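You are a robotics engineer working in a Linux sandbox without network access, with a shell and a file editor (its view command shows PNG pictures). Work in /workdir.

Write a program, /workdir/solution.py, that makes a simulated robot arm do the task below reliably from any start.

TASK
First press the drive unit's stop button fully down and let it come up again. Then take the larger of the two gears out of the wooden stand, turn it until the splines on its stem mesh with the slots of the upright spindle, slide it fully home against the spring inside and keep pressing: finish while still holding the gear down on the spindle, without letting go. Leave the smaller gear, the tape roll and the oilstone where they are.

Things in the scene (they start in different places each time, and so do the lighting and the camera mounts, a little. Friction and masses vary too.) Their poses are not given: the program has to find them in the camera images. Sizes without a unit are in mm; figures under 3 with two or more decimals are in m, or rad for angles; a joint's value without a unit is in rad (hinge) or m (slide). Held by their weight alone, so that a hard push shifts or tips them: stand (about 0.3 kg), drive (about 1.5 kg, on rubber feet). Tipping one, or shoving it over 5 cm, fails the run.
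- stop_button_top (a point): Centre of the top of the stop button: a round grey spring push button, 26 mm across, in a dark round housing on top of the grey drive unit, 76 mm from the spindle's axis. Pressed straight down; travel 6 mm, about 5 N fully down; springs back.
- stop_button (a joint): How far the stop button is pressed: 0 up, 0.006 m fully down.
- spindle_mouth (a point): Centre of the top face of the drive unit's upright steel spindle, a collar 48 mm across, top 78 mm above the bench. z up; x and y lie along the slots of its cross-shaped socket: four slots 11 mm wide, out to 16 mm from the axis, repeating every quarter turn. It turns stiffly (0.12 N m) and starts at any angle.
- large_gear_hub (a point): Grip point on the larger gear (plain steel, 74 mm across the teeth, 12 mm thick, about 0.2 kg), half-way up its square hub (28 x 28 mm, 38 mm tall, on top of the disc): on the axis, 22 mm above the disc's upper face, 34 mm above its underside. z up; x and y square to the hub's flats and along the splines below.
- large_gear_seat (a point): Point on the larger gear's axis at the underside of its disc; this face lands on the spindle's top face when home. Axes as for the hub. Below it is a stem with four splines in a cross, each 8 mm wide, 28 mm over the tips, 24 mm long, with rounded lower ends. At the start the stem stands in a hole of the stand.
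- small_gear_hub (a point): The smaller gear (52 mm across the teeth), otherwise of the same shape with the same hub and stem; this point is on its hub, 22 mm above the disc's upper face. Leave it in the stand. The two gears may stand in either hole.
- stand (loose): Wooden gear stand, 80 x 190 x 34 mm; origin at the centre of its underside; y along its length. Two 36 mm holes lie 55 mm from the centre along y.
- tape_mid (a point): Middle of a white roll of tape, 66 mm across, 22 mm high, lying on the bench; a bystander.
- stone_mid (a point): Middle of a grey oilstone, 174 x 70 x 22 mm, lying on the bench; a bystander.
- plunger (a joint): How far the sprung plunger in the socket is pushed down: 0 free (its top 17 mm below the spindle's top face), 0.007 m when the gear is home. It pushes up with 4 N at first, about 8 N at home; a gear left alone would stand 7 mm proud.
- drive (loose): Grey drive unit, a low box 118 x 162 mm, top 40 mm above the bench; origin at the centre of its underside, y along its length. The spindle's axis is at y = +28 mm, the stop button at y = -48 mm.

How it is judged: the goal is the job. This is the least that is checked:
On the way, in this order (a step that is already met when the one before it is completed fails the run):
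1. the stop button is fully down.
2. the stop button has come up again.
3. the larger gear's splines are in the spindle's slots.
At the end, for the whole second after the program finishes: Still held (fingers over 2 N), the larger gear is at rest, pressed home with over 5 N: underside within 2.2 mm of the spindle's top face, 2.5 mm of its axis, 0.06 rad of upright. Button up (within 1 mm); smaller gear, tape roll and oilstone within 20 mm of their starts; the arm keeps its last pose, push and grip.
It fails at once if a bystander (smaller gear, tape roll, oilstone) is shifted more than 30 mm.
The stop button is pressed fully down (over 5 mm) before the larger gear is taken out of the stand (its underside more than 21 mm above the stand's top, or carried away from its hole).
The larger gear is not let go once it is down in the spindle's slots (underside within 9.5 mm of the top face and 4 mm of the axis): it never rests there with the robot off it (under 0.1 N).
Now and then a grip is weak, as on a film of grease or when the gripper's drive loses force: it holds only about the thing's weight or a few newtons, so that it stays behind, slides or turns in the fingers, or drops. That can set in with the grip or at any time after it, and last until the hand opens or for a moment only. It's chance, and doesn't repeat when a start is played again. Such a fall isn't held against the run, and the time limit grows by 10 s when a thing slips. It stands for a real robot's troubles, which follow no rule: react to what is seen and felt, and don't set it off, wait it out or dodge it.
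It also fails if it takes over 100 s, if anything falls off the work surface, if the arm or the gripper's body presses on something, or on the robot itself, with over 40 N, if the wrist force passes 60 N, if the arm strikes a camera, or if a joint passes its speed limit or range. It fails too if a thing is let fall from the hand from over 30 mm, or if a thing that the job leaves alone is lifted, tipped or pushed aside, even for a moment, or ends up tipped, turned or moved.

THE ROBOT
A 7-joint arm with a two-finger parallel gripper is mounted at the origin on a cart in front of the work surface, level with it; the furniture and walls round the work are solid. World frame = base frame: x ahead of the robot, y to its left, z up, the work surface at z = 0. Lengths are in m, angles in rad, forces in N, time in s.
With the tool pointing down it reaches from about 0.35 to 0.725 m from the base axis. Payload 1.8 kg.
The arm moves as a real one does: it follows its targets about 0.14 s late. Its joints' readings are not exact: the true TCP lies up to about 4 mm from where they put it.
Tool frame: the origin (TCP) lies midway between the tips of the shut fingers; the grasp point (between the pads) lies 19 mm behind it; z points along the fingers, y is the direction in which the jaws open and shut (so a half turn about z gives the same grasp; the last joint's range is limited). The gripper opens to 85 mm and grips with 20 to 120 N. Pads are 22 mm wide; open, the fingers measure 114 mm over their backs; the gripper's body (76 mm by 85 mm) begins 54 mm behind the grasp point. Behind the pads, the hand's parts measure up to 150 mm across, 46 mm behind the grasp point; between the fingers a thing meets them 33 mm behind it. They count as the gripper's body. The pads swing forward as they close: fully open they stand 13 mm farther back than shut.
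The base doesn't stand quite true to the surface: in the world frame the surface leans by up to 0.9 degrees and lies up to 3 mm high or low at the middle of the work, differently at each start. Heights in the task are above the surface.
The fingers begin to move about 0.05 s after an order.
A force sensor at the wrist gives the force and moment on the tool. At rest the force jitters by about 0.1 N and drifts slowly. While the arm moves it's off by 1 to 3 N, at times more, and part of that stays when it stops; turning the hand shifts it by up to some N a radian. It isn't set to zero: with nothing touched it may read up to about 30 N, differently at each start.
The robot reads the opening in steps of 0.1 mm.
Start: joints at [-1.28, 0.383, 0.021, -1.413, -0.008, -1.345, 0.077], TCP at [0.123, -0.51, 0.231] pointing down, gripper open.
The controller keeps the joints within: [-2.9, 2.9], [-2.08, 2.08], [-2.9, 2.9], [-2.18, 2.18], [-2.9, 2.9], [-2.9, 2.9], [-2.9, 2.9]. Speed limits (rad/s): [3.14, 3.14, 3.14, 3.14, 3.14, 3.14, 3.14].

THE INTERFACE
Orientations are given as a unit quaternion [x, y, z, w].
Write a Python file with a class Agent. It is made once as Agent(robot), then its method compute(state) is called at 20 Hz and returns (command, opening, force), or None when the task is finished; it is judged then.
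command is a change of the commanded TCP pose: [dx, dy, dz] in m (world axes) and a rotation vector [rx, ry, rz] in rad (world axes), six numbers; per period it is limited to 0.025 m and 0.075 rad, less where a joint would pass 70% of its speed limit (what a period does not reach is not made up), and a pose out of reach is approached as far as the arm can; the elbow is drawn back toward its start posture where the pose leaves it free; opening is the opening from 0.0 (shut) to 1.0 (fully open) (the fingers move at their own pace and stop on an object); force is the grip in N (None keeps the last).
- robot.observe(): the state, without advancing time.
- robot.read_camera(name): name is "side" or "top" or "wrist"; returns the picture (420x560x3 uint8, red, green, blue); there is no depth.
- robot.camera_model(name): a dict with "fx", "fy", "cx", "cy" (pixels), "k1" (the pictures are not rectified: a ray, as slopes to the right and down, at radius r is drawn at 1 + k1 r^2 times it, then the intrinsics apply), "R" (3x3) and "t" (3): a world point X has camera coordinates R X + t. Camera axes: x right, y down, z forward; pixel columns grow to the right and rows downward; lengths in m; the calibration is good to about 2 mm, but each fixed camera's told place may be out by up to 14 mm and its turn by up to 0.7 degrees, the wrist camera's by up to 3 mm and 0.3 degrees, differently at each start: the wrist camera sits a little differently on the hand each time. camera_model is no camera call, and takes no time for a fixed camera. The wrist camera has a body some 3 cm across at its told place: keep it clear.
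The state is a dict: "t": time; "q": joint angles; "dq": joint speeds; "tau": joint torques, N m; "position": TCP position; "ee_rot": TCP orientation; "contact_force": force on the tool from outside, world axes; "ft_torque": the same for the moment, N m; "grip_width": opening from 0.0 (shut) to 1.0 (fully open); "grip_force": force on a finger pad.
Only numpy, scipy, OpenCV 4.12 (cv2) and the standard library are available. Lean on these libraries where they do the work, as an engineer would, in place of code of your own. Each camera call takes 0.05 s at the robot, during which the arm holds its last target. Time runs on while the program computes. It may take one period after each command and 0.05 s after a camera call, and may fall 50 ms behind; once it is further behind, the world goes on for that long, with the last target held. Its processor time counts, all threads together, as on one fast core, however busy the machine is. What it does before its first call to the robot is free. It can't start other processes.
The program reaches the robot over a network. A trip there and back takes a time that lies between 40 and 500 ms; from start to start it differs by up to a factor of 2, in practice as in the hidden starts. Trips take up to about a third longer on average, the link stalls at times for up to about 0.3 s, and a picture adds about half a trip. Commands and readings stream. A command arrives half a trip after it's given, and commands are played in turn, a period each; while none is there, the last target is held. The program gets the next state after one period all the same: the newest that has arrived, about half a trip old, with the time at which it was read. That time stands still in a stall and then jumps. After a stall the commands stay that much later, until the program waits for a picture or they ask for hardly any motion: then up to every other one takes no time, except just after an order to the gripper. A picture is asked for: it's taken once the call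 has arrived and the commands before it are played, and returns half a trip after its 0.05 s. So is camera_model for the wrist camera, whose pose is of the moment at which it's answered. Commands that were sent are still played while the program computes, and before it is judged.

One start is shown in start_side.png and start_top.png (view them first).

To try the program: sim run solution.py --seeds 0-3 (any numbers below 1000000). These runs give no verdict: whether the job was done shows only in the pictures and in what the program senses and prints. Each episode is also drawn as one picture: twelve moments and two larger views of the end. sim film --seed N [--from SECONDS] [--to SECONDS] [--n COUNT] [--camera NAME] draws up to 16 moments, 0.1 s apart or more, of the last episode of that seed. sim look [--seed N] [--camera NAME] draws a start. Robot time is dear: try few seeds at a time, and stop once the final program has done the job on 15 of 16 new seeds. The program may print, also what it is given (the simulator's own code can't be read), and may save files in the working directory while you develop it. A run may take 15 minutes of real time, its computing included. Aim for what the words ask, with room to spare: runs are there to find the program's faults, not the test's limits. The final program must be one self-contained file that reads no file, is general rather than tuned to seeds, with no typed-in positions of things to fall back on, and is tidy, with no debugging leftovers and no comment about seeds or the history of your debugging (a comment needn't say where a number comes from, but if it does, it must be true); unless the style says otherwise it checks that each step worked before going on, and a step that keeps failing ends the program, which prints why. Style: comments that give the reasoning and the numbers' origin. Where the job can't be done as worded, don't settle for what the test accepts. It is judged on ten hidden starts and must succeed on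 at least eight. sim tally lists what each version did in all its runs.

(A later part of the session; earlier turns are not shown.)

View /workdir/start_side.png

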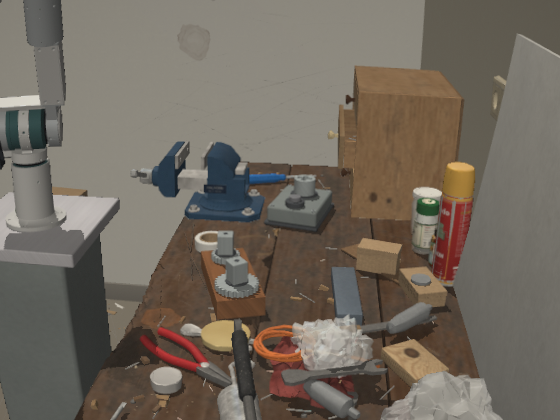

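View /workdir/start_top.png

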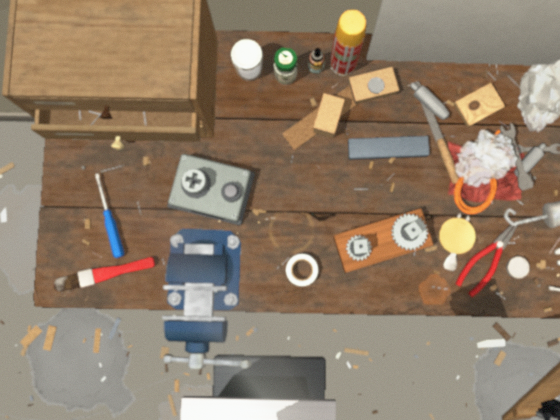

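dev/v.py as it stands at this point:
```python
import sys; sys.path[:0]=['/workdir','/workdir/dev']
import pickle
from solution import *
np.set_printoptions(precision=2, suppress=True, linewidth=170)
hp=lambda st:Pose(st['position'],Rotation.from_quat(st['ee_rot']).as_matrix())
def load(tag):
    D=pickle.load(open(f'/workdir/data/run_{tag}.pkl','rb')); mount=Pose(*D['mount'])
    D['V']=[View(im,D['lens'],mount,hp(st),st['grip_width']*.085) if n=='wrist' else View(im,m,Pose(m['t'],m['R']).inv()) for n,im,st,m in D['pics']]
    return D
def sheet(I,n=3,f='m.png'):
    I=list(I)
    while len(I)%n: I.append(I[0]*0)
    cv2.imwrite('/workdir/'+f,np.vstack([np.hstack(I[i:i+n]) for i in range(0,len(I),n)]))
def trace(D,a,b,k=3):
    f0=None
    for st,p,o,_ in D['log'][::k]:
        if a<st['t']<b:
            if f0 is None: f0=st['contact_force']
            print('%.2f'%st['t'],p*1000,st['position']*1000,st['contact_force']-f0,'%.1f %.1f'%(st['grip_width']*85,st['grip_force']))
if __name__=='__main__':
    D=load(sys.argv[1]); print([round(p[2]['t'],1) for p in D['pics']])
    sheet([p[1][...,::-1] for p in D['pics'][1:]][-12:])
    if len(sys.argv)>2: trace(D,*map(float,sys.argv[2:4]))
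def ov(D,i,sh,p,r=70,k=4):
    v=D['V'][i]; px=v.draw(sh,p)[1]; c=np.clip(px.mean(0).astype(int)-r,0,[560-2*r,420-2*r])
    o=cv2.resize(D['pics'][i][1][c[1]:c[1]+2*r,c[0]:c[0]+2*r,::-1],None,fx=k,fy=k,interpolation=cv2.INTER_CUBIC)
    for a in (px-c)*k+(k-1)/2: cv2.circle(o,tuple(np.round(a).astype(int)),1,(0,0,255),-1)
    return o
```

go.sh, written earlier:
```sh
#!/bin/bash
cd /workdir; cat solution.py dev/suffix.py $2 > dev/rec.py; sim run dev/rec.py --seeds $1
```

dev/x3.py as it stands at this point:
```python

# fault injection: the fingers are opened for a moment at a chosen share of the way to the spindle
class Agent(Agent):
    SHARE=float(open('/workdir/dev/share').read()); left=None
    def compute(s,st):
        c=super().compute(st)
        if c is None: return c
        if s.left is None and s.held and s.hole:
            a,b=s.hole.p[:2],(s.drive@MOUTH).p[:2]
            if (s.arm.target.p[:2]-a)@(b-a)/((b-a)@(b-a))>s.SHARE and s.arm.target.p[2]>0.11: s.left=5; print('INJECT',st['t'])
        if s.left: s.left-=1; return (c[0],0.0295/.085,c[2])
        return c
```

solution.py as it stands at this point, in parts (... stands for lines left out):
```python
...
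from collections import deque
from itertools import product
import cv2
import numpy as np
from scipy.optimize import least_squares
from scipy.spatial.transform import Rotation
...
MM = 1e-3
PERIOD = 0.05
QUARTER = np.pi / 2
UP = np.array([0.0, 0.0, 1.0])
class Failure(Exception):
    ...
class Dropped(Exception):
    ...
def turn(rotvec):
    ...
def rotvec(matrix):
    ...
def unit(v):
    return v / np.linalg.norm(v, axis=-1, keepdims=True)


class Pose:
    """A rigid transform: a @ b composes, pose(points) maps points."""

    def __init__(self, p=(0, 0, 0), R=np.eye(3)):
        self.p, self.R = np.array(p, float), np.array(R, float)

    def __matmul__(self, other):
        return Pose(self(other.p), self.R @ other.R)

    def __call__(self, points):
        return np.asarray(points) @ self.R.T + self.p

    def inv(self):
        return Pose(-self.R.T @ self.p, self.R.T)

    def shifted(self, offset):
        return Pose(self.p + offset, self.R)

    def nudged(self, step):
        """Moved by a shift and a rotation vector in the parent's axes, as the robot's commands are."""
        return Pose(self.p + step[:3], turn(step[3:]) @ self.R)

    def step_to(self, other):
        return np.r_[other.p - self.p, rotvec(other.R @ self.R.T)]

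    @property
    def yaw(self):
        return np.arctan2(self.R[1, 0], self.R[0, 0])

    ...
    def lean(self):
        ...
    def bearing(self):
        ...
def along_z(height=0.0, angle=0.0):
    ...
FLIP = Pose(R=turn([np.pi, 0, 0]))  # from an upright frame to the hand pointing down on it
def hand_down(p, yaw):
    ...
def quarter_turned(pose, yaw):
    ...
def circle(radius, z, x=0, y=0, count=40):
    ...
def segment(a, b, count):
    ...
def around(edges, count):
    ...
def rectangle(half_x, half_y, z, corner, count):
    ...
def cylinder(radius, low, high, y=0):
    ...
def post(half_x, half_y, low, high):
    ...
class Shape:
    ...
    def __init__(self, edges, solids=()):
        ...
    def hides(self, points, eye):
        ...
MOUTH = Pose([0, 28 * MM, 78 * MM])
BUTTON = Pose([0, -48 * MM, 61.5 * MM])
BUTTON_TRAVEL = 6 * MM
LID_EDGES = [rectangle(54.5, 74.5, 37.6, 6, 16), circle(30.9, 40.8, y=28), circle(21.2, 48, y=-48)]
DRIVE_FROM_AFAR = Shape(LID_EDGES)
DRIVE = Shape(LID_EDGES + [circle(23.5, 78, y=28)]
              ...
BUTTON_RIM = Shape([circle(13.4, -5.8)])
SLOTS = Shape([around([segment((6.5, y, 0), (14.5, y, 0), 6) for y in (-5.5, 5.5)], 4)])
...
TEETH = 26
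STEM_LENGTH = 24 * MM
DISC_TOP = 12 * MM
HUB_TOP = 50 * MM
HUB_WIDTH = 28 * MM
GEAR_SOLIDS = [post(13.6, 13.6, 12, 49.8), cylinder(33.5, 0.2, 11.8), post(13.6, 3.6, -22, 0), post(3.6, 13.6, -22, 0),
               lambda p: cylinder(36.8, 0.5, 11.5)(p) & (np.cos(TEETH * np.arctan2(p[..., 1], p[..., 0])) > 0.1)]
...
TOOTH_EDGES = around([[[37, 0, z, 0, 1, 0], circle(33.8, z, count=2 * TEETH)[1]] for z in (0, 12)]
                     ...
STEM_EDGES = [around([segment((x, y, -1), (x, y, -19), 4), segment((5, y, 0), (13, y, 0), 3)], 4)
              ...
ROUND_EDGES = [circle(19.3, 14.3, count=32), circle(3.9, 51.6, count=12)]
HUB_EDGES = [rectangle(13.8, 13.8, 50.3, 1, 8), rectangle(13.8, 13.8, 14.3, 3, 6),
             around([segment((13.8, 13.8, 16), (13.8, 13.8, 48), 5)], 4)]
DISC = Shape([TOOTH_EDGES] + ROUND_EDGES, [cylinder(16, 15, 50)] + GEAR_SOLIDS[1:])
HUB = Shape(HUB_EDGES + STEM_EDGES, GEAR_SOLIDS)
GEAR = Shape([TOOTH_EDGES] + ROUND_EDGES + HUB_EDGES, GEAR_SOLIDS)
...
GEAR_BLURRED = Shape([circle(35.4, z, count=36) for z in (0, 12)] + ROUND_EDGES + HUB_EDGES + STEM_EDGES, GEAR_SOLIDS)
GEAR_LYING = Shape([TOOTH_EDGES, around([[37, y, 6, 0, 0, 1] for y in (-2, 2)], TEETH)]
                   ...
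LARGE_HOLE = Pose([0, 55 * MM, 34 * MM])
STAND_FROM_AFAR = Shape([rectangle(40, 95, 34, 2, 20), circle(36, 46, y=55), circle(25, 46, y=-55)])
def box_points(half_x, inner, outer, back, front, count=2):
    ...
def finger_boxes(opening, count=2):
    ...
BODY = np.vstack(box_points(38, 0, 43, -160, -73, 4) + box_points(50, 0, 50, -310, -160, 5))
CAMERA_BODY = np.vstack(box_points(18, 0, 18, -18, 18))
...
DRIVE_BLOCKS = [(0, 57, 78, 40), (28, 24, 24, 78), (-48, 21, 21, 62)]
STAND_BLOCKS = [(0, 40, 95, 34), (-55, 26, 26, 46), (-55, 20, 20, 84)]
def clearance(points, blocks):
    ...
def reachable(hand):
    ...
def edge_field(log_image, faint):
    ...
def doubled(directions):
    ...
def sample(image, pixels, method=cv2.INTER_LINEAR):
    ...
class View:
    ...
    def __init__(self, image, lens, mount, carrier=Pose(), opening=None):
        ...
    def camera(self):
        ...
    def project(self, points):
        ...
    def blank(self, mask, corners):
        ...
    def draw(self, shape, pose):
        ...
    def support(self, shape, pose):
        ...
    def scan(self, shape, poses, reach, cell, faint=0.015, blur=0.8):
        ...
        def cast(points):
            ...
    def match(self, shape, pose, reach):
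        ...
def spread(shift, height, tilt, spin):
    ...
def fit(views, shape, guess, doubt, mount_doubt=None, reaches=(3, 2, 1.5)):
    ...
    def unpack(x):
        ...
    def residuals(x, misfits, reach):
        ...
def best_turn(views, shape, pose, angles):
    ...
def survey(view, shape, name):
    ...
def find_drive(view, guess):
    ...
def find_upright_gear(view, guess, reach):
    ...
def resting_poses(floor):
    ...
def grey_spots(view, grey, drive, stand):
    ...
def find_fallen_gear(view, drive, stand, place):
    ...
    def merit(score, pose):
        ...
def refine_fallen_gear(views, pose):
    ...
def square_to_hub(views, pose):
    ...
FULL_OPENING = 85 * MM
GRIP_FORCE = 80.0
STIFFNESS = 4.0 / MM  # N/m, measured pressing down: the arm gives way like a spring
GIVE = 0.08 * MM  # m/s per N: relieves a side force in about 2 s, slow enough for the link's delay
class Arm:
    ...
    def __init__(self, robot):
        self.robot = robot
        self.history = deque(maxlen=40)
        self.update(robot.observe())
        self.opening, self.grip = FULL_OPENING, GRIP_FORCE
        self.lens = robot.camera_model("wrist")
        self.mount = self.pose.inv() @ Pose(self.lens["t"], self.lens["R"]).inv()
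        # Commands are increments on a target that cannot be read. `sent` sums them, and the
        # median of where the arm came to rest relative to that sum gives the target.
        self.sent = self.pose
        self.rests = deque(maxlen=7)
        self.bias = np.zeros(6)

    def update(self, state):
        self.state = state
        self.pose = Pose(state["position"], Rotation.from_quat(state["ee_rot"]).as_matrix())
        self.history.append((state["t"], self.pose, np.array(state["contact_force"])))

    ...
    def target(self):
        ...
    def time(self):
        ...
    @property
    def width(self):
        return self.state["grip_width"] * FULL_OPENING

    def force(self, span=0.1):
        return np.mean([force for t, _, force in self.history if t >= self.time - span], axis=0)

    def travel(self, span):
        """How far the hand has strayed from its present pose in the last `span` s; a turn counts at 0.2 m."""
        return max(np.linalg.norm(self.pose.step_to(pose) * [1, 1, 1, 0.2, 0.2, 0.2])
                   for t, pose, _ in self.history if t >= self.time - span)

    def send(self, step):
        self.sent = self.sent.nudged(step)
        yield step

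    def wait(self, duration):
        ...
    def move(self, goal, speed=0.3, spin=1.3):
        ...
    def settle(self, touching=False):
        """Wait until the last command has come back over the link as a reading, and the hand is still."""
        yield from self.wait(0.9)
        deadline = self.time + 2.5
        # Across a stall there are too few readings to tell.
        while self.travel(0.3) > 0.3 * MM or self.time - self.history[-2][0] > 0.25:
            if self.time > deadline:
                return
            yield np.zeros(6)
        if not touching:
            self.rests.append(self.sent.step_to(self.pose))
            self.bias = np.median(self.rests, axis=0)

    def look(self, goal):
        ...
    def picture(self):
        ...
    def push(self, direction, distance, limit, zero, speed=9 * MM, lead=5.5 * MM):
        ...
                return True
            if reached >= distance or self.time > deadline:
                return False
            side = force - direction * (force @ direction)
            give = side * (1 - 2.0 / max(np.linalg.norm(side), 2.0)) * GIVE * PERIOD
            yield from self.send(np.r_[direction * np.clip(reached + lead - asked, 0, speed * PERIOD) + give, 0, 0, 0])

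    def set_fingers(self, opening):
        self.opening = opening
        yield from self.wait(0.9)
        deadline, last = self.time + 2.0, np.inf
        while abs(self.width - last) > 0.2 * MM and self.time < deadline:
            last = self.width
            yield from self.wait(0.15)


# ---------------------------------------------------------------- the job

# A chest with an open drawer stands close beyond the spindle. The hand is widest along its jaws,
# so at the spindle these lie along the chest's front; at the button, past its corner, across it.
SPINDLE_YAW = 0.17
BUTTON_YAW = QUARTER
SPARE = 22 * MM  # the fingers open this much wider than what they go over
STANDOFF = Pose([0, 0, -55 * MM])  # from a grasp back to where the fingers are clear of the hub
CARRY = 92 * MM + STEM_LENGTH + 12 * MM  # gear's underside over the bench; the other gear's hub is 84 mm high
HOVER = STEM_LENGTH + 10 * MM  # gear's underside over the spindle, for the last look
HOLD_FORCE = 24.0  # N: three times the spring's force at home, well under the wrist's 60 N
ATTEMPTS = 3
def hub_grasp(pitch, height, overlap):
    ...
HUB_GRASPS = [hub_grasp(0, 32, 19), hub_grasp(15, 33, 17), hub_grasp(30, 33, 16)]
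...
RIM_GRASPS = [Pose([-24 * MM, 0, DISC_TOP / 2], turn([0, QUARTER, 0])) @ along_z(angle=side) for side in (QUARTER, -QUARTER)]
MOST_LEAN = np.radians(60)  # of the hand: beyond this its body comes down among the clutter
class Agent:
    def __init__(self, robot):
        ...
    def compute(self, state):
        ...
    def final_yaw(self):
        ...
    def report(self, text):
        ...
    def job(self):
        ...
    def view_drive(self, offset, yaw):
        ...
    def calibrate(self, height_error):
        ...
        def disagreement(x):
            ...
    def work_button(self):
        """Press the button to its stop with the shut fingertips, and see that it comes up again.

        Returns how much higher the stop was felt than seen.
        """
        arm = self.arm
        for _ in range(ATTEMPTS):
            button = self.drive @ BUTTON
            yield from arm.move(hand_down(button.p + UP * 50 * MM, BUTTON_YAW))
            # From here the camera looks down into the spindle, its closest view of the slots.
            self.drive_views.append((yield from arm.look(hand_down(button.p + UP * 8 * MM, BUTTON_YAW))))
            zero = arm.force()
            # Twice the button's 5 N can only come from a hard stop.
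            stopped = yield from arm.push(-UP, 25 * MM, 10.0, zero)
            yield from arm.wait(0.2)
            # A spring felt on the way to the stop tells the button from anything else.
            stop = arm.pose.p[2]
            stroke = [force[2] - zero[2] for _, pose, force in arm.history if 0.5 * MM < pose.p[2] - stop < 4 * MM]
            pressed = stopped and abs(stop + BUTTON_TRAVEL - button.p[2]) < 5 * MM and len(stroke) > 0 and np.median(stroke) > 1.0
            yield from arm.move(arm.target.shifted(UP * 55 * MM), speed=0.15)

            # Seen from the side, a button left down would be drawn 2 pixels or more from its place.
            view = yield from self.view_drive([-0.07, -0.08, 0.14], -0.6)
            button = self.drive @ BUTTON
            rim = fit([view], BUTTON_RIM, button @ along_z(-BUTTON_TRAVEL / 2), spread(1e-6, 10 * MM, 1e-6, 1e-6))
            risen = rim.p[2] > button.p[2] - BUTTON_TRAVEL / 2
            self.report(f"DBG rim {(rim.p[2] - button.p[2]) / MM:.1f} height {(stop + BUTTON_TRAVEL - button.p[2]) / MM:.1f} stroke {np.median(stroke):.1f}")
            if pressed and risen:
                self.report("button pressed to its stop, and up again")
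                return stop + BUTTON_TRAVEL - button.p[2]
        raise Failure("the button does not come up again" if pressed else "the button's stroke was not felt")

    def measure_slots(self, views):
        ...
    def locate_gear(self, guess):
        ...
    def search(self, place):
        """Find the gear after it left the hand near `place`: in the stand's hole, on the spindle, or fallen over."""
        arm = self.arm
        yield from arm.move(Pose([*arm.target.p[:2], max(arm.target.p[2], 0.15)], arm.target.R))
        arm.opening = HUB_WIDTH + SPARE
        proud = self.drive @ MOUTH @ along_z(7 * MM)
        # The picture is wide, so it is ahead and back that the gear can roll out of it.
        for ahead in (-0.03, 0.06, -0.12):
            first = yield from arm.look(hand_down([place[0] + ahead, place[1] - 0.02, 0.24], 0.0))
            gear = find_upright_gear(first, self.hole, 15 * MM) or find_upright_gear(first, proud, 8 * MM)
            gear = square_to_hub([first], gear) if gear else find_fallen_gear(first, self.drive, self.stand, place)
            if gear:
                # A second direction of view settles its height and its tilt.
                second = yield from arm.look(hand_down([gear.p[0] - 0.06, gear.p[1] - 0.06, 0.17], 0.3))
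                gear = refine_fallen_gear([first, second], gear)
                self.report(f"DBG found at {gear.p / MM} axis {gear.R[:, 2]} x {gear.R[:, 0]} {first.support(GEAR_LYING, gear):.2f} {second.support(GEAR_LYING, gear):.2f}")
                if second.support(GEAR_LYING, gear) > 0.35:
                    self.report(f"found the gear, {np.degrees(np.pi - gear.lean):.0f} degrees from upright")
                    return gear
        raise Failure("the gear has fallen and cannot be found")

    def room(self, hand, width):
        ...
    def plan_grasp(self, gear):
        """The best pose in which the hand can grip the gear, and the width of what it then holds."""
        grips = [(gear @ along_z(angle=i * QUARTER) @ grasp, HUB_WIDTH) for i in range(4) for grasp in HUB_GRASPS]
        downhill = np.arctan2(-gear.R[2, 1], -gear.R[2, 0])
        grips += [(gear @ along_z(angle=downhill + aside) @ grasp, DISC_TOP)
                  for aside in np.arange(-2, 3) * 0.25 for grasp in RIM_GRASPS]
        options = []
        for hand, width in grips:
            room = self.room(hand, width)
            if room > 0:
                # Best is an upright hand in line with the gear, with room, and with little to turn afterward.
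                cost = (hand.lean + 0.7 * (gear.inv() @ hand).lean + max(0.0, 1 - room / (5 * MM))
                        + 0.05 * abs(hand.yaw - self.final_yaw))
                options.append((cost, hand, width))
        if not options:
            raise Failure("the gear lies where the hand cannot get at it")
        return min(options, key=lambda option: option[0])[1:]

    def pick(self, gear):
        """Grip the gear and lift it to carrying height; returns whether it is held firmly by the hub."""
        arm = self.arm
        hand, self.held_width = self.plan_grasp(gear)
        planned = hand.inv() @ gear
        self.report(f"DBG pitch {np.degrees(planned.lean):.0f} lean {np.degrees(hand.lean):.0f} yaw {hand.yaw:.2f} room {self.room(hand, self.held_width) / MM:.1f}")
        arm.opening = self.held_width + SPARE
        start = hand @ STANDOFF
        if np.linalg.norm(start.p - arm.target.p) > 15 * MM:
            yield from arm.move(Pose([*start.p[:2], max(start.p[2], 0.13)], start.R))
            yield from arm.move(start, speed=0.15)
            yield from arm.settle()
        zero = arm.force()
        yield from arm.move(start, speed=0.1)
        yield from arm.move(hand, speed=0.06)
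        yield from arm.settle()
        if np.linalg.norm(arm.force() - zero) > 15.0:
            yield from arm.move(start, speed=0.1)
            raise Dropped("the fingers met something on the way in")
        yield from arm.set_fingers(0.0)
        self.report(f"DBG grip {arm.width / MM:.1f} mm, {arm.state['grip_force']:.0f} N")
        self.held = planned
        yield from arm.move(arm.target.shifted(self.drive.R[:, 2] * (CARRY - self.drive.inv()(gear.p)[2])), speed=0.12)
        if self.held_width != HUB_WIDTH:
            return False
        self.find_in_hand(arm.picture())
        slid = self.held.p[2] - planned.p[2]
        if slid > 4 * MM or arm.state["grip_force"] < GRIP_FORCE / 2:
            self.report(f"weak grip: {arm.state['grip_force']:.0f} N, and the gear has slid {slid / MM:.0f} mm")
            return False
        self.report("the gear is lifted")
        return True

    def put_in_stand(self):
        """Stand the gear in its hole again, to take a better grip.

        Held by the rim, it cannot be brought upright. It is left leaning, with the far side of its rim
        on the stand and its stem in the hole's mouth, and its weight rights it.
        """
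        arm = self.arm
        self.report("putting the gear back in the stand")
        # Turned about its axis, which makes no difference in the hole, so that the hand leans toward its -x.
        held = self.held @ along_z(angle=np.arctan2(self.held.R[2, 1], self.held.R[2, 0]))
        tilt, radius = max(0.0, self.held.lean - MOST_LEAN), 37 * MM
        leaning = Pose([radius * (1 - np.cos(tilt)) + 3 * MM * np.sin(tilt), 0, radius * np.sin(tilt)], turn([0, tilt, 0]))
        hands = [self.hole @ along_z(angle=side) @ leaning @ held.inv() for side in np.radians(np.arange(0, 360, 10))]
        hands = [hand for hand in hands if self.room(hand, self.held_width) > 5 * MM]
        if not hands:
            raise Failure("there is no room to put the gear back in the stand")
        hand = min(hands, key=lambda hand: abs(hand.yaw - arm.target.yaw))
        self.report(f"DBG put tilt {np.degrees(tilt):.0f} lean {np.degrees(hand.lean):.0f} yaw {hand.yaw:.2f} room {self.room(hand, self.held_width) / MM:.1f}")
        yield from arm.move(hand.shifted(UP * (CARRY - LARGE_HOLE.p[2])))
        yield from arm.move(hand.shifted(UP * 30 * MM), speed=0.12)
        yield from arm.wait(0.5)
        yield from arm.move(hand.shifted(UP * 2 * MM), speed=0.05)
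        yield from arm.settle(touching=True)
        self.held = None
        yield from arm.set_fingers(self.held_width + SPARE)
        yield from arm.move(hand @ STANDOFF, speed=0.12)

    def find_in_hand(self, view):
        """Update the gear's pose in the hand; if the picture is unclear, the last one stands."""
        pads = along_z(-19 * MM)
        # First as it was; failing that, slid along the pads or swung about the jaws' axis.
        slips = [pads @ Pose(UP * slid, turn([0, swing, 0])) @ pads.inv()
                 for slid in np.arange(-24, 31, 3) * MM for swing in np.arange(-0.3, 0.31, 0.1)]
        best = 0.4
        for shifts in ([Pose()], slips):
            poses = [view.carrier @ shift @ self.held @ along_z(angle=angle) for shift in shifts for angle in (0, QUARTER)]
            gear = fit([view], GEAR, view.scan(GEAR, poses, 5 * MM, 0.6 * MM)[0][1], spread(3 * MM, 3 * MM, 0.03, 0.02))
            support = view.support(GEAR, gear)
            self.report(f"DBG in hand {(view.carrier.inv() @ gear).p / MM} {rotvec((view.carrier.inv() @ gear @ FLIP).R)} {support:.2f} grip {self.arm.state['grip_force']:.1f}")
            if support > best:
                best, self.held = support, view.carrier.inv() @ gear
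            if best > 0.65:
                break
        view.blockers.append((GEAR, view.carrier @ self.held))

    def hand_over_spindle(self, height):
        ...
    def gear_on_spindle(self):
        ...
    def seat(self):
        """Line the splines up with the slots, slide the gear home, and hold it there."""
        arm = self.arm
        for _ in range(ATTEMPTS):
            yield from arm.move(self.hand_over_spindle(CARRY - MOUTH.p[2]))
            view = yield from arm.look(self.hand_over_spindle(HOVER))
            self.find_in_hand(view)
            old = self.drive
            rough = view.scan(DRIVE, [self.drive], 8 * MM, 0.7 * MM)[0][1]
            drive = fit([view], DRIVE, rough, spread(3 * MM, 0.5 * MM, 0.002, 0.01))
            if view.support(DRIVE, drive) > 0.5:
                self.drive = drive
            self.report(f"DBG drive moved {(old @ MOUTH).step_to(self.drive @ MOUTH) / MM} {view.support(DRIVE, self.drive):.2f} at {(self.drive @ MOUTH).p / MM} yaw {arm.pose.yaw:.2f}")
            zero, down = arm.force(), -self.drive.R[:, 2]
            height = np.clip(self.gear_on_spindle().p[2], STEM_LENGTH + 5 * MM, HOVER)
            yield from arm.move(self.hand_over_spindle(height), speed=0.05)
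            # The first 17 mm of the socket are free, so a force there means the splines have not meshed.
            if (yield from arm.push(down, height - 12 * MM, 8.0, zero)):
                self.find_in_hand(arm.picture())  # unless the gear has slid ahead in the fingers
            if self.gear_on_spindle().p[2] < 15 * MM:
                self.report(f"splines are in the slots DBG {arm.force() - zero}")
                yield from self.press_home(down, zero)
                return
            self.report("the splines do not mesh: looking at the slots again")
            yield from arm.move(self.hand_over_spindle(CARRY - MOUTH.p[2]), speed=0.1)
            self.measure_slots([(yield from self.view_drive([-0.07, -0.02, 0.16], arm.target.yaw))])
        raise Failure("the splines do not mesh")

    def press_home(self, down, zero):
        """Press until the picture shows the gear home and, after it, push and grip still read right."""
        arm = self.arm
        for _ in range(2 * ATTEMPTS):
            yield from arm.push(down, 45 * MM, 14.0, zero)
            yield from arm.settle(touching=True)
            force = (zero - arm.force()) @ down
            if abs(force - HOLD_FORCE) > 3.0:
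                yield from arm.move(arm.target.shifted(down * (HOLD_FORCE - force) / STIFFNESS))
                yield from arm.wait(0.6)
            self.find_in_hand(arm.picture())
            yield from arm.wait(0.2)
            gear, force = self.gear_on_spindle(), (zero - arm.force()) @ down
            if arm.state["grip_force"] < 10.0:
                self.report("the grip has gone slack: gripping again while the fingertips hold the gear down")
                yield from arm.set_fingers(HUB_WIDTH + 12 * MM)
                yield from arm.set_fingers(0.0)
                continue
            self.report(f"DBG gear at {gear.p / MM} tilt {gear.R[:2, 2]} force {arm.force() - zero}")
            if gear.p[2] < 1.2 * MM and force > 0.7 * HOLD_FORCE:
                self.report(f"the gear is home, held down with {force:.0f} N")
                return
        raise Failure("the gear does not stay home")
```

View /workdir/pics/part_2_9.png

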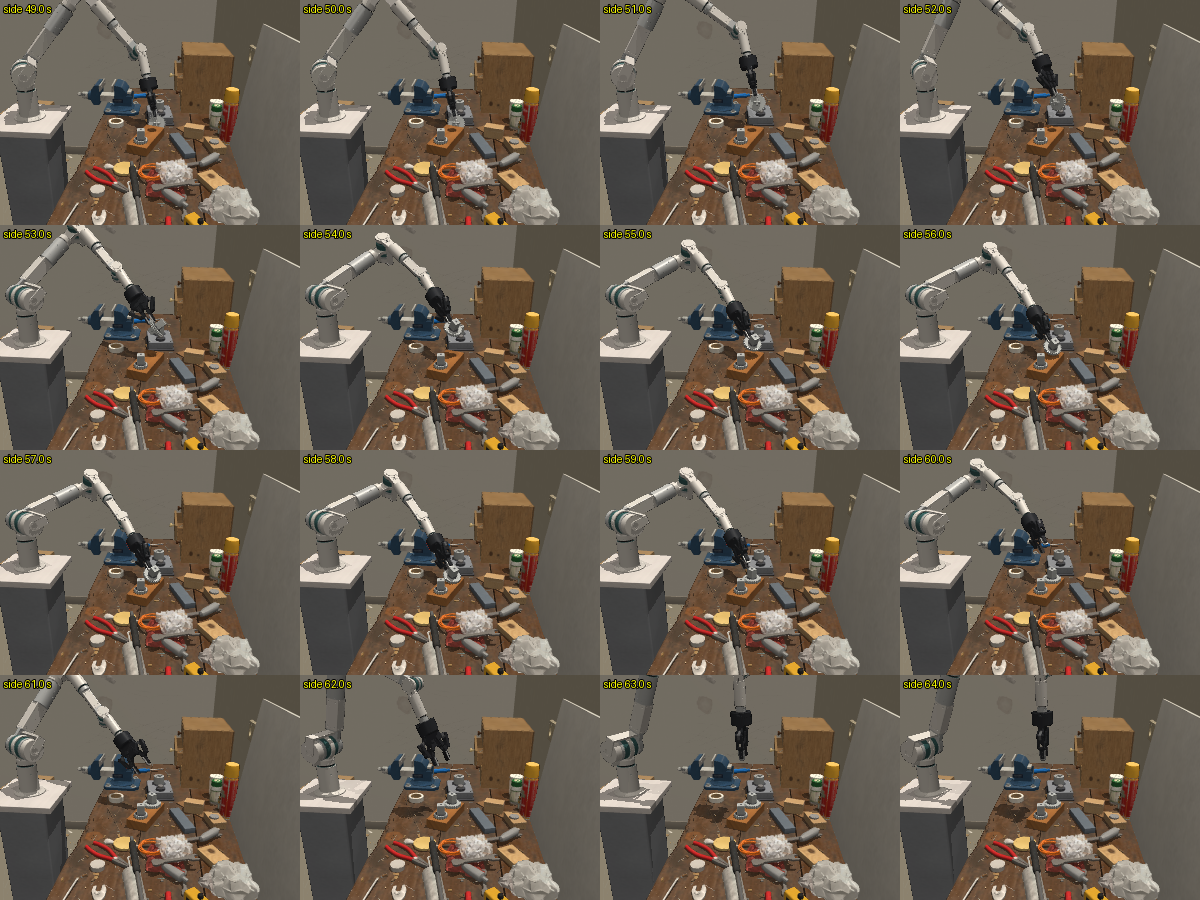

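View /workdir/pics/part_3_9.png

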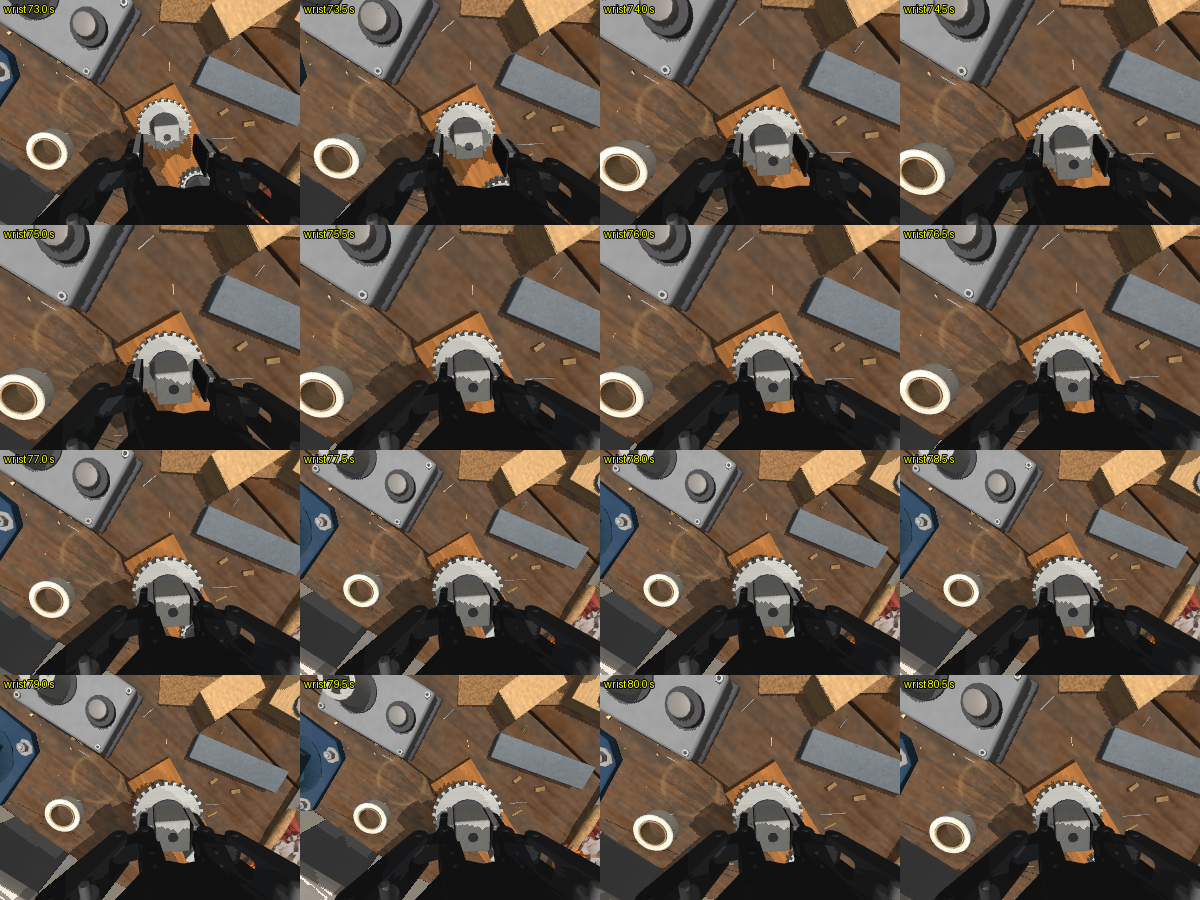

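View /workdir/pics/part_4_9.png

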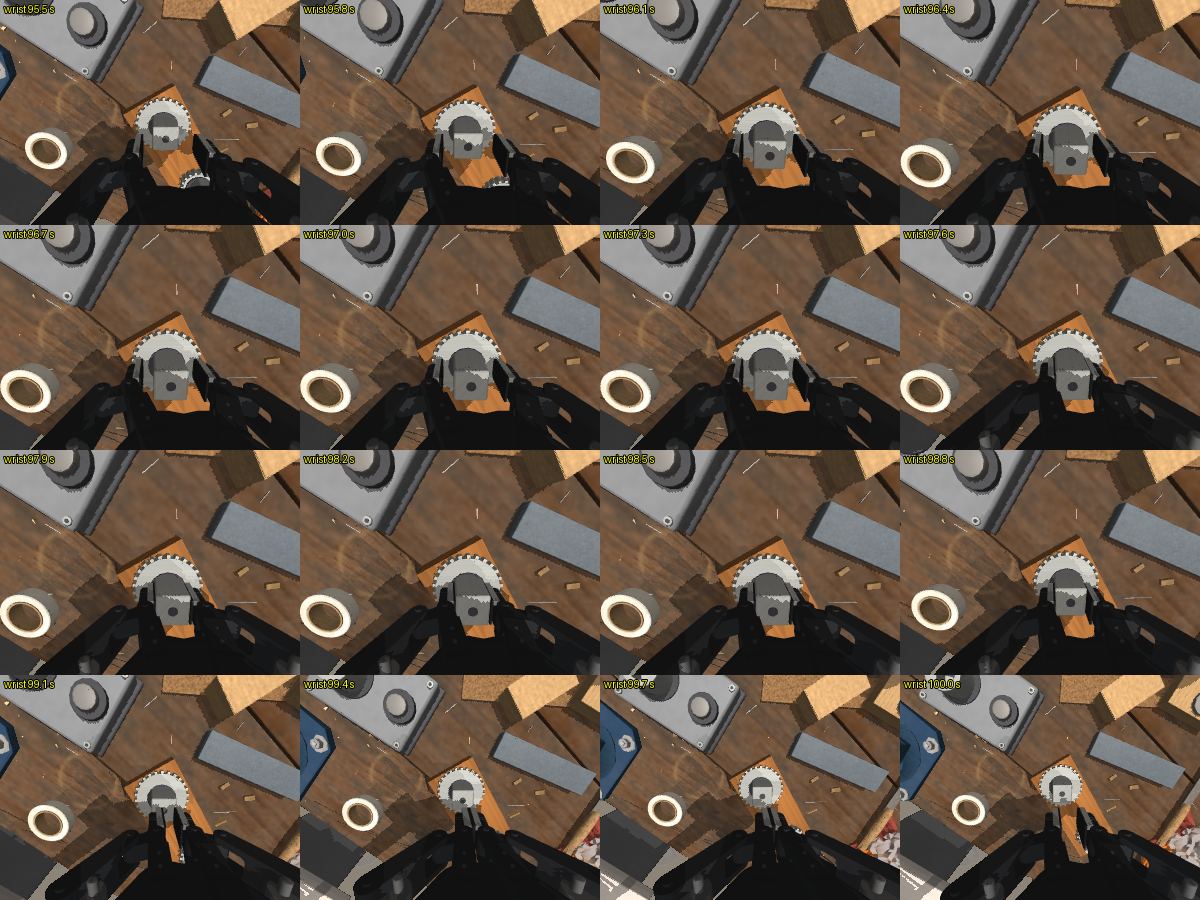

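```bash
cd /workdir; python3 - <<'E'
s=open('solution.py').read()
def rep(a,b,new):
    global s
    i=s.index(a); j=s.index(b,i) if b else len(s); s=s[:i]+new+s[j:]
def sub(a,b):
    global s
    assert a in s,a
    s=s.replace(a,b)
sub('''        if not touching:
            self.rests.append(''','''        if not touching:
            if not self.rests or self.target.distance_to(self.pose) > 2.5 * MM:  # a speed limit has eaten part of a move
                self.sent = self.pose
                self.rests.clear()
            self.rests.append(''')
sub('''    @property
    def yaw(self):''','''    def distance_to(self, other):
        """Shift and turn in one length; a turn counts as the way of a point 0.2 m from its axis."""
        return np.linalg.norm(self.step_to(other) * [1, 1, 1, 0.2, 0.2, 0.2])

    @property
    def yaw(self):''')
rep("    def travel(self","    def send",'''    def travel(self, span):
        """How far the hand has strayed from its present pose in the last `span` seconds."""
        return max(self.pose.distance_to(pose) for t, pose, _ in self.history if t >= self.time - span)

''')
sub('''        proud = self.drive @ MOUTH @ along_z(7 * MM)
''','''        if np.linalg.norm((place - self.hole.p)[:2]) < 30 * MM:
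            view = yield from arm.look(quarter_turned(self.hole, self.final_yaw) @ HUB_GRASPS[0] @ STANDOFF @ along_z(-10 * MM))
            gear = find_upright_gear(view, self.hole, 15 * MM)
            if gear:
                self.report("the gear stands in its hole")
                return square_to_hub([view], gear)
        proud = self.drive @ MOUTH @ along_z(7 * MM)
''')
sub('''            if room > 0:
                # Best is an upright hand in line with the gear, with room, and with little to turn afterward.
                cost = (hand.lean + 0.7 * (gear.inv() @ hand).lean + max(0.0, 1 - room / (5 * MM))
                        + 0.05 * abs(hand.yaw - self.final_yaw))
                options.append((cost, hand, width))
''','''            held = hand.inv() @ gear
            after = hand if width == HUB_WIDTH or room <= 0 else self.plan_return(held, width)
            if room > 0 and after:
                # Best is an upright hand in line with the gear, with room, and with little turning to do.
                turning = abs(hand.yaw - after.yaw) + abs(after.yaw - self.final_yaw)
                options.append((hand.lean + 0.7 * held.lean + max(0.0, 1 - room / (5 * MM)) + 0.1 * turning, hand, width))
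''')
rep("    def put_in_stand","    def find_in_hand",'''    def plan_return(self, held, width):
        """The hand's pose for letting go of the gear in the stand's hole; None if there is no room.

        Held by the rim, the gear cannot be brought upright. It is left leaning, with the far side
        of its rim on the stand and its stem in the hole's mouth, and its weight rights it.
        """
        held = held @ along_z(angle=np.arctan2(held.R[2, 1], held.R[2, 0]))  # now the hand leans toward its -x
        tilt, radius = max(0.0, held.lean - MOST_LEAN), 37 * MM
        # The rim touches a little farther out than where it ends up, so the stem swings past the hole's far edge.
        leaning = Pose([radius * (1 - np.cos(tilt)) + 3 * MM * np.sin(tilt), 0, radius * np.sin(tilt)], turn([0, tilt, 0]))
        hands = [self.hole @ along_z(angle=side) @ leaning @ held.inv() for side in np.radians(np.arange(0, 360, 10))]
        hands.sort(key=lambda hand: abs(hand.yaw - self.final_yaw))
        return next((hand for hand in hands if self.room(hand, width) > 5 * MM), None)

    def put_in_stand(self):
        """Stand the gear in its hole again, to take a better grip."""
        arm = self.arm
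        self.report("putting the gear back in the stand")
        hand = self.plan_return(self.held, self.held_width)
        if not hand:
            raise Failure("there is no room to put the gear back in the stand")
        self.report(f"DBG put lean {np.degrees(hand.lean):.0f} yaw {hand.yaw:.2f} room {self.room(hand, self.held_width) / MM:.1f}")
        yield from arm.move(hand.shifted(UP * (CARRY - LARGE_HOLE.p[2])))
        yield from arm.move(hand.shifted(UP * 30 * MM), speed=0.15)
        yield from arm.settle()
        yield from arm.move(hand.shifted(UP * 2 * MM), speed=0.06)
        yield from arm.wait(0.4)
        self.held = None
        yield from arm.set_fingers(self.held_width + SPARE)
        yield from arm.move(hand @ STANDOFF, speed=0.15)

''')
sub('''        yield from arm.set_fingers(0.0)
        self.report(f"DBG grip''','''        for _ in range(ATTEMPTS):
            yield from arm.set_fingers(0.0)
            if arm.state["grip_force"] > GRIP_FORCE / 2 or arm.width < self.held_width / 2:
                break
            self.report(f"the fingers grip with only {arm.state['grip_force']:.0f} N: opening them again")
            yield from arm.set_fingers(self.held_width + SPARE)
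        else:
            raise Failure("the gripper does not build up its force")
        self.report(f"DBG grip''')
rep("    def set_fingers","\n\n# -------",'''    def set_fingers(self, opening):
        """Order an opening and wait until the fingers' width and force have stopped changing."""
        self.opening = opening
        yield from self.wait(1.0)
        deadline = self.time + 2.0
        while self.time < deadline:
            width, force = self.width, self.state["grip_force"]
            yield from self.wait(0.15)
            if abs(self.width - width) < 0.2 * MM and abs(self.state["grip_force"] - force) < 3.0:
                return
''')
sub("if np.linalg.norm(start.p - arm.target.p) > 15 * MM:","if np.linalg.norm(start.p - arm.target.p) > 25 * MM:")
open('solution.py','w').write(s)
E
python3 - <<'E'
import sys; sys.path.insert(0,'/workdir/dev')
from v import *
D=load('004886'); trace(D,54,56.5,2)
D=load('030260'); trace(D,28.5,31.5,2)
E
F="button pressed\|slots seen\|DBG rim\|is lifted"; echo 0.12 > dev/share; dev/go.sh 9 dev/x3.py | grep -v "$F"
```

```text
54.06 [ 591.41 -134.65   33.3 ] [ 591.47 -134.66   33.28] [0. 0. 0.] 49.9 0.0
54.16 [ 591.41 -134.65   33.3 ] [ 591.49 -134.65   33.27] [ 0.06 -0.16 -0.08] 49.9 0.0
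54.23 [ 591.41 -134.65   33.3 ] [ 591.5  -134.65   33.26] [ 0.05 -0.1  -0.08] 49.9 0.0
54.36 [ 591.41 -134.65   33.3 ] [ 591.51 -134.64   33.25] [ 0.07 -0.21 -0.1 ] 35.6 0.0
54.42 [ 591.41 -134.65   33.3 ] [ 591.54 -134.63   33.31] [ 0.89 -0.25  1.49] 27.3 48.1
54.57 [ 591.41 -134.65   33.3 ] [ 591.54 -135.09   33.38] [ 0.07 -0.36  0.35] 26.8 81.4
54.64 [ 591.41 -134.65   33.3 ] [ 591.5  -135.13   33.44] [0.04 0.04 1.24] 26.8 81.8
54.73 [ 591.41 -134.65   33.3 ] [ 591.7  -134.66   33.35] [ 0.39 -0.18  0.29] 27.5 24.5
54.84 [ 591.41 -134.65   33.3 ] [ 591.67 -134.55   33.26] [ 0.42 -0.3   0.56] 27.7 16.6
54.96 [ 591.41 -134.65   33.3 ] [ 591.66 -134.59   33.22] [ 0.45 -0.25  0.72] 27.7 16.5
55.06 [ 591.4  -134.67   34.96] [ 591.6  -134.57   33.25] [ 0.3  -0.25  0.07] 27.7 16.4
55.17 [ 591.36 -134.72   39.58] [ 591.46 -134.56   33.25] [ 0.25 -0.31  0.18] 27.7 16.4
55.22 [ 591.29 -134.81   46.67] [ 591.44 -134.56   33.25] [ 0.31 -0.29  0.11] 27.7 16.4
55.36 [ 591.22 -134.92   55.69] [ 591.42 -134.55   33.25] [ 0.38 -0.27  0.08] 27.7 16.4
55.44 [ 591.13 -135.04   66.12] [ 591.29 -134.43   33.36] [ 0.33 -0.27 -0.98] 27.7 16.3
55.55 [ 591.03 -135.18   77.47] [ 590.62 -133.22   34.58] [ 0.24 -0.01 -1.86] 27.7 15.9
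55.62 [ 590.93 -135.32   89.2 ] [ 589.84 -133.4    36.88] [ 0.31 -0.18 -2.16] 26.7 84.2
55.76 [ 590.82 -135.45  100.8 ] [ 589.29 -134.     44.3 ] [-0.09 -0.03 -2.19] 26.7 84.2
55.86 [ 590.73 -135.58  111.76] [ 590.08 -134.48   53.52] [-0.23  0.01 -1.64] 26.7 84.2
55.86 [ 590.64 -135.7   121.55] [ 590.08 -134.48   53.52] [-0.23  0.01 -1.64] 26.7 84.2
56.06 [ 590.57 -135.8   129.67] [ 590.75 -134.97   75.37] [-0.25 -0.27 -2.73] 26.7 84.2
56.17 [ 590.52 -135.87  135.58] [ 590.89 -135.32   87.84] [ 0.31  0.08 -0.94] 26.7 84.2
56.22 [ 590.49 -135.91  138.79] [ 591.13 -135.9    92.1 ] [ 0.46 -0.12 -1.14] 26.7 84.2
56.36 [ 590.48 -135.39  139.25] [ 590.57 -134.55  102.46] [ 0.38 -0.31 -2.33] 26.7 84.2
28.59 [ 540.61 -296.33   45.11] [ 539.74 -295.82   44.43] [0. 0. 0.] 49.9 0.0
28.69 [ 540.61 -296.33   45.11] [ 539.56 -295.73   44.3 ] [-0.14  0.04  0.03] 49.9 0.0
28.79 [ 540.61 -296.33   45.11] [ 539.41 -295.64   44.18] [-0.17 -0.1  -0.08] 49.9 0.0
28.90 [ 540.61 -296.31   45.11] [ 539.87 -295.91   44.54] [-0.13 -0.19 -0.03] 49.9 0.0
28.99 [ 540.61 -296.31   45.11] [ 540.18 -296.07   44.78] [-0.02 -0.02 -0.16] 49.9 0.0
29.05 [ 540.61 -296.31   45.11] [ 540.33 -296.12   44.87] [-0.07 -0.02 -0.1 ] 49.9 0.0
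29.20 [ 540.61 -296.31   45.11] [ 540.54 -296.23   45.01] [ 0.07 -0.17 -0.01] 49.9 0.0
29.28 [ 540.61 -296.31   45.11] [ 540.6  -296.26   45.05] [-0.04  0.01  0.05] 49.4 0.0
29.35 [ 540.61 -296.31   45.11] [ 540.64 -296.29   45.08] [-0.06 -0.1  -0.09] 40.5 0.0
29.49 [ 540.61 -296.31   45.11] [ 540.94 -296.49   45.36] [0.05 0.19 0.12] 27.0 82.8
29.59 [ 540.61 -296.31   45.11] [ 541.12 -296.51   45.32] [ 0.26 -0.19  0.41] 27.0 82.8
29.70 [ 540.61 -296.31   45.11] [ 541.14 -296.51   45.32] [ 0.97 -0.53 -0.79] 27.3 56.7
29.77 [ 540.61 -296.31   45.11] [ 541.02 -296.46   45.16] [ 0.23 -0.18  0.39] 27.8 8.5
29.89 [ 540.61 -296.31   45.11] [ 541.03 -296.47   45.16] [ 0.02 -0.09  0.57] 27.8 6.3
30.00 [ 540.61 -296.34   46.95] [ 541.03 -296.47   45.17] [ 0.27 -0.2   0.45] 27.8 6.2
30.10 [ 540.6  -296.42   52.06] [ 541.02 -296.47   45.17] [ 0.46 -0.25  0.34] 27.8 6.2
30.18 [ 540.58 -296.53   59.78] [ 540.98 -296.46   45.17] [ 0.59 -0.39  0.29] 27.8 6.2
30.27 [ 540.57 -296.67   69.45] [ 540.88 -296.44   45.18] [ 0.51 -0.36  0.39] 27.8 6.2
30.38 [ 540.55 -296.82   80.42] [ 540.81 -296.42   45.18] [ 0.48 -0.36  0.28] 27.8 6.2
30.48 [ 540.52 -296.99   92.05] [ 540.31 -296.17   45.29] [ 0.43 -0.36 -0.59] 27.8 6.1
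30.60 [ 540.5  -297.16  103.68] [ 539.62 -295.83   46.64] [ 0.59 -0.17 -0.74] 27.8 5.9
30.69 [ 540.48 -297.32  114.65] [ 539.41 -295.64   52.05] [ 0.15  0.43 -0.53] 27.8 4.9
30.79 [ 540.46 -297.46  124.33] [ 539.48 -295.7    61.59] [ 0.06  0.26 -0.48] 27.8 4.8
30.89 [ 540.45 -297.57  132.04] [ 539.04 -295.87   72.75] [-0.37  0.11 -0.38] 27.7 6.2
30.99 [ 540.44 -297.64  137.15] [ 539.56 -296.36   84.61] [-0.27 -0.14  0.02] 23.9 0.0
31.09 [ 540.44 -297.64  139.7 ] [ 540.33 -297.61   96.93] [-0.09 -0.18  0.12] 7.9 0.0
31.18 [ 540.44 -297.64  144.94] [ 540.7  -297.2   107.33] [ 0.37 -0.22 -0.01] 0.0 0.0
31.30 [ 540.44 -297.64  149.29] [ 540.75 -297.25  119.36] [ 0.66 -0.54  0.3 ] 0.0 0.0
31.41 [ 540.24 -297.77  150.59] [ 540.69 -297.45  128.56] [ 0.39  0.14 -0.19] 0.0 0.0
seed 9: ran (86.58 s, 2.21 s of it while the program computed)
  peaks (forces smoothed over 0.04 s; joint_speed as a share of its limit): {'wrist_N': 20.68, 'joint_speed': 0.69}
  printed:
     26.4 s  DBG pitch 0 lean 0 yaw -0.31 room 13.0
     30.4 s  DBG grip 27.0 mm, 82 N
     32.2 s  DBG in hand [-0.13  0.47 13.68] [-0.01 -0.   -0.  ] 0.87 grip 81.8
    INJECT 32.475
     33.4 s  the gear is not in the fingers
     43.1 s  DBG found at [539.79 -71.37  34.78] axis [-0.18  0.87 -0.46] x [-0.98 -0.2   0.  ] 0.55 0.57
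     43.1 s  found the gear, 117 degrees from upright
     43.1 s  DBG pitch 90 lean 31 yaw 0.32 room 10.6
     51.1 s  DBG grip 9.4 mm, 81 N
     52.3 s  putting the gear back in the stand
     52.3 s  DBG put lean 60 yaw -2.58 room 12.7
     66.4 s  the gear stands in its hole
     66.4 s  DBG pitch 0 lean 0 yaw 0.70 room 12.9
     72.0 s  DBG grip 27.0 mm, 82 N
     74.0 s  DBG in hand [-0.9   0.39 13.78] [-0.   -0.01 -0.  ] 0.86 grip 81.9
     77.6 s  DBG in hand [-1.01  0.46 13.85] [-0.   -0.01 -0.  ] 0.79 grip 81.7
     77.6 s  DBG drive moved [-0.87  0.48 -0.   -0.04  0.04  0.47] 0.82 at [593.55  60.2   77.89] yaw 0.45
     81.1 s  splines are in the slots DBG [-0.03 -0.04 -0.12]
     84.6 s  DBG in hand [-0.94  0.24 13.53] [-0.   -0.01  0.  ] 0.82 grip 84.7
     84.8 s  DBG gear at [ 0.93  0.11 -0.77] tilt [-0.  0.] force [-4.6  -0.21 22.34]
     84.8 s  the gear is home, held down with 22 N
    tag 066897 mount corr [-0.62 -1.03  0.82] [-0.62  0.43  0.27] cpu [0.54 0.08 0.14 1.12 0.13]
seed 9 drawn, picture: /workdir/pics/film_24_9.png
1 run
```

```bash
cd /workdir; python3 - <<'E'
s=open('solution.py').read()
def rep(a,b,new):
    global s
    i=s.index(a); j=s.index(b,i) if b else len(s); s=s[:i]+new+s[j:]
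def sub(a,b):
    global s
    assert a in s,a
    s=s.replace(a,b)
sub("deque(maxlen=40)","deque(maxlen=80)")
sub('''        self.history.append((state["t"]''','''        if not self.history or state["t"] > self.history[-1][0]:  # a stalled link repeats its last reading
            self.history.append((state["t"]''')
rep("    def travel(self","    def send",'''    def still(self):
        """Whether the hand has kept its pose for 0.3 s, about half a swing of the arm about its base."""
        recent = [pose for t, pose, _ in self.history if t >= self.time - 0.3]
        return len(recent) >= 4 and max(self.pose.distance_to(pose) for pose in recent) < 0.3 * MM

''')
sub('''        # Across a stall there are too few readings to tell.
        while self.travel(0.3) > 0.3 * MM or self.time - self.history[-2][0] > 0.25:
''','''        while not self.still():
''')
sub('''arm.state["grip_force"] < 10.0:''','''arm.state["grip_force"] < 4.0:''')
open('solution.py','w').write(s)
E
cat > dev/x4.py <<'E'

# faults: slot angle 35 degrees wrong at first; grip slack from 10 mm depth until the hand opens
class Agent(Agent):
    first=True; slack=None
    def measure_slots(s,v):
        super().measure_slots(v)
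        if s.first: s.slots=s.slots@along_z(angle=0.6); s.first=False
    def compute(s,st):
        c=super().compute(st)
        if c is None: return c
        if s.slack is None and s.held and np.linalg.norm(s.gear_on_spindle().p)<0.014: s.slack=True; print('INJECT slack',st['t'])
        if s.slack and s.arm.opening>0.03: s.slack=False
        return (c[0],0.0285/.085,c[2]) if s.slack else c
E
cat > dev/x5.py <<'E'

# faults: the gear slides 10 mm at the first lift; it is dropped at the first hover over the spindle
class Agent(Agent):
    a=None; b=None
    def compute(s,st):
        c=super().compute(st)
        if c is None: return c
        if s.a is None and s.held: s.a=5; print('INJECT slide',st['t'])
        if s.a: s.a-=1; return (c[0],0.0285/.085,c[2])
        if s.b is None and s.held and np.linalg.norm(s.gear_on_spindle().p[:2])<0.002 and s.arm.still(): s.b=6; print('INJECT hover',st['t'])
        if s.b: s.b-=1; return (c[0],0.0295/.085,c[2])
        return c
E
F="button pressed\|DBG rim\|is lifted"; dev/go.sh 10 dev/x4.py | grep -v "$F"; dev/go.sh 11 dev/x5.py | grep -v "$F"
```

```text
seed 10: ran (61.76 s, 1.07 s of it while the program computed)
  peaks (forces smoothed over 0.04 s; joint_speed as a share of its limit): {'wrist_N': 21.19, 'joint_speed': 0.36}
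  printed:
     20.9 s  slots seen at 0.5 degrees to the drive (lead 0.46)
     28.4 s  DBG pitch 0 lean 0 yaw 0.41 room 13.0
     32.6 s  DBG grip 27.0 mm, 82 N
     34.7 s  DBG in hand [-0.24  1.4  13.96] [-0.   -0.01 -0.  ] 0.83 grip 81.7
     38.8 s  DBG in hand [-0.2   1.42 13.95] [-0.01 -0.01 -0.  ] 0.75 grip 81.6
     38.8 s  DBG drive moved [ 0.42  2.52  0.09 -0.27  0.02  1.46] 0.81 at [608.32  49.6   82.17] yaw 0.42
     42.8 s  DBG in hand [-0.28  1.46 13.92] [-0.   -0.01 -0.  ] 0.78 grip 83.3
     42.8 s  the splines do not mesh: looking at the slots again
     46.5 s  slots seen at 1.6 degrees to the drive (lead 0.79)
     50.7 s  DBG in hand [-0.33  1.6  14.09] [-0.01 -0.01 -0.  ] 0.82 grip 81.6
     50.7 s  DBG drive moved [-1.05 -0.5  -0.18  0.18 -0.06 -0.2 ] 0.86 at [607.72  48.54  82.2 ] yaw -0.16
    INJECT slack 55.1083
     55.5 s  splines are in the slots DBG [-0.11 -0.05  0.09]
     59.6 s  DBG in hand [-0.32  1.18 12.79] [-0.01 -0.02 -0.  ] 0.82 grip 10.3
     59.9 s  DBG gear at [ 0.71  0.31 -1.66] tilt [0.01 0.  ] force [-5.63  1.07 22.23]
     59.9 s  the gear is home, held down with 22 N
    tag 042044 mount corr [ 3.09  2.31 -1.52] [-1.69  2.55 -0.47] cpu [0.54 0.06 0.15 0.06 0.08 0.06]
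seed 10 drawn, picture: /workdir/pics/film_25_10.png
1 run
seed 11: ran (46.4 s, 1.72 s of it while the program computed)
  peaks (forces smoothed over 0.04 s; joint_speed as a share of its limit): {'wrist_N': 20.93, 'joint_speed': 0.36}
  printed:
     20.5 s  slots seen at 60.0 degrees to the drive (lead 0.85)
     29.0 s  DBG pitch 0 lean 1 yaw 1.33 room 13.0
     33.7 s  DBG grip 27.0 mm, 83 N
    INJECT slide 33.7083
     35.6 s  DBG in hand [-0.47  0.44 16.6 ] [-0.01 -0.01 -0.  ] 0.92 grip 79.6
     39.5 s  DBG in hand [-0.77  0.22 17.22] [-0.   -0.01  0.  ] 0.86 grip 79.6
     39.5 s  DBG drive moved [-0.71  0.57 -0.    0.03 -0.07  0.83] 0.71 at [573.54  85.13  77.28] yaw 0.80
    INJECT hover 39.6917
     41.9 s  DBG in hand [ 5.01  1.   17.51] [ 0.01 -0.01 -1.57] 0.10 grip 82.7
     41.9 s  DBG in hand [-1.75 -0.42 43.59] [ 0.01 -0.02 -0.  ] 0.83 grip 82.7
     41.9 s  splines are in the slots DBG [-4.12 -0.47 19.61]
     44.5 s  DBG in hand [-1.48 -0.46 43.21] [ 0.01 -0.02 -0.  ] 0.83 grip 82.9
     44.7 s  DBG gear at [ 1.31  0.19 -1.31] tilt [0.01 0.01] force [-4.73 -0.54 21.77]
     44.7 s  the gear is home, held down with 22 N
    tag 099748 mount corr [ 1.75 -0.57 -1.18] [ 2.07  1.57 -0.22] cpu [0.46 0.08 0.15 0.06 0.9 ]
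seed 11 drawn, picture: /workdir/pics/film_26_11.png
1 run
```

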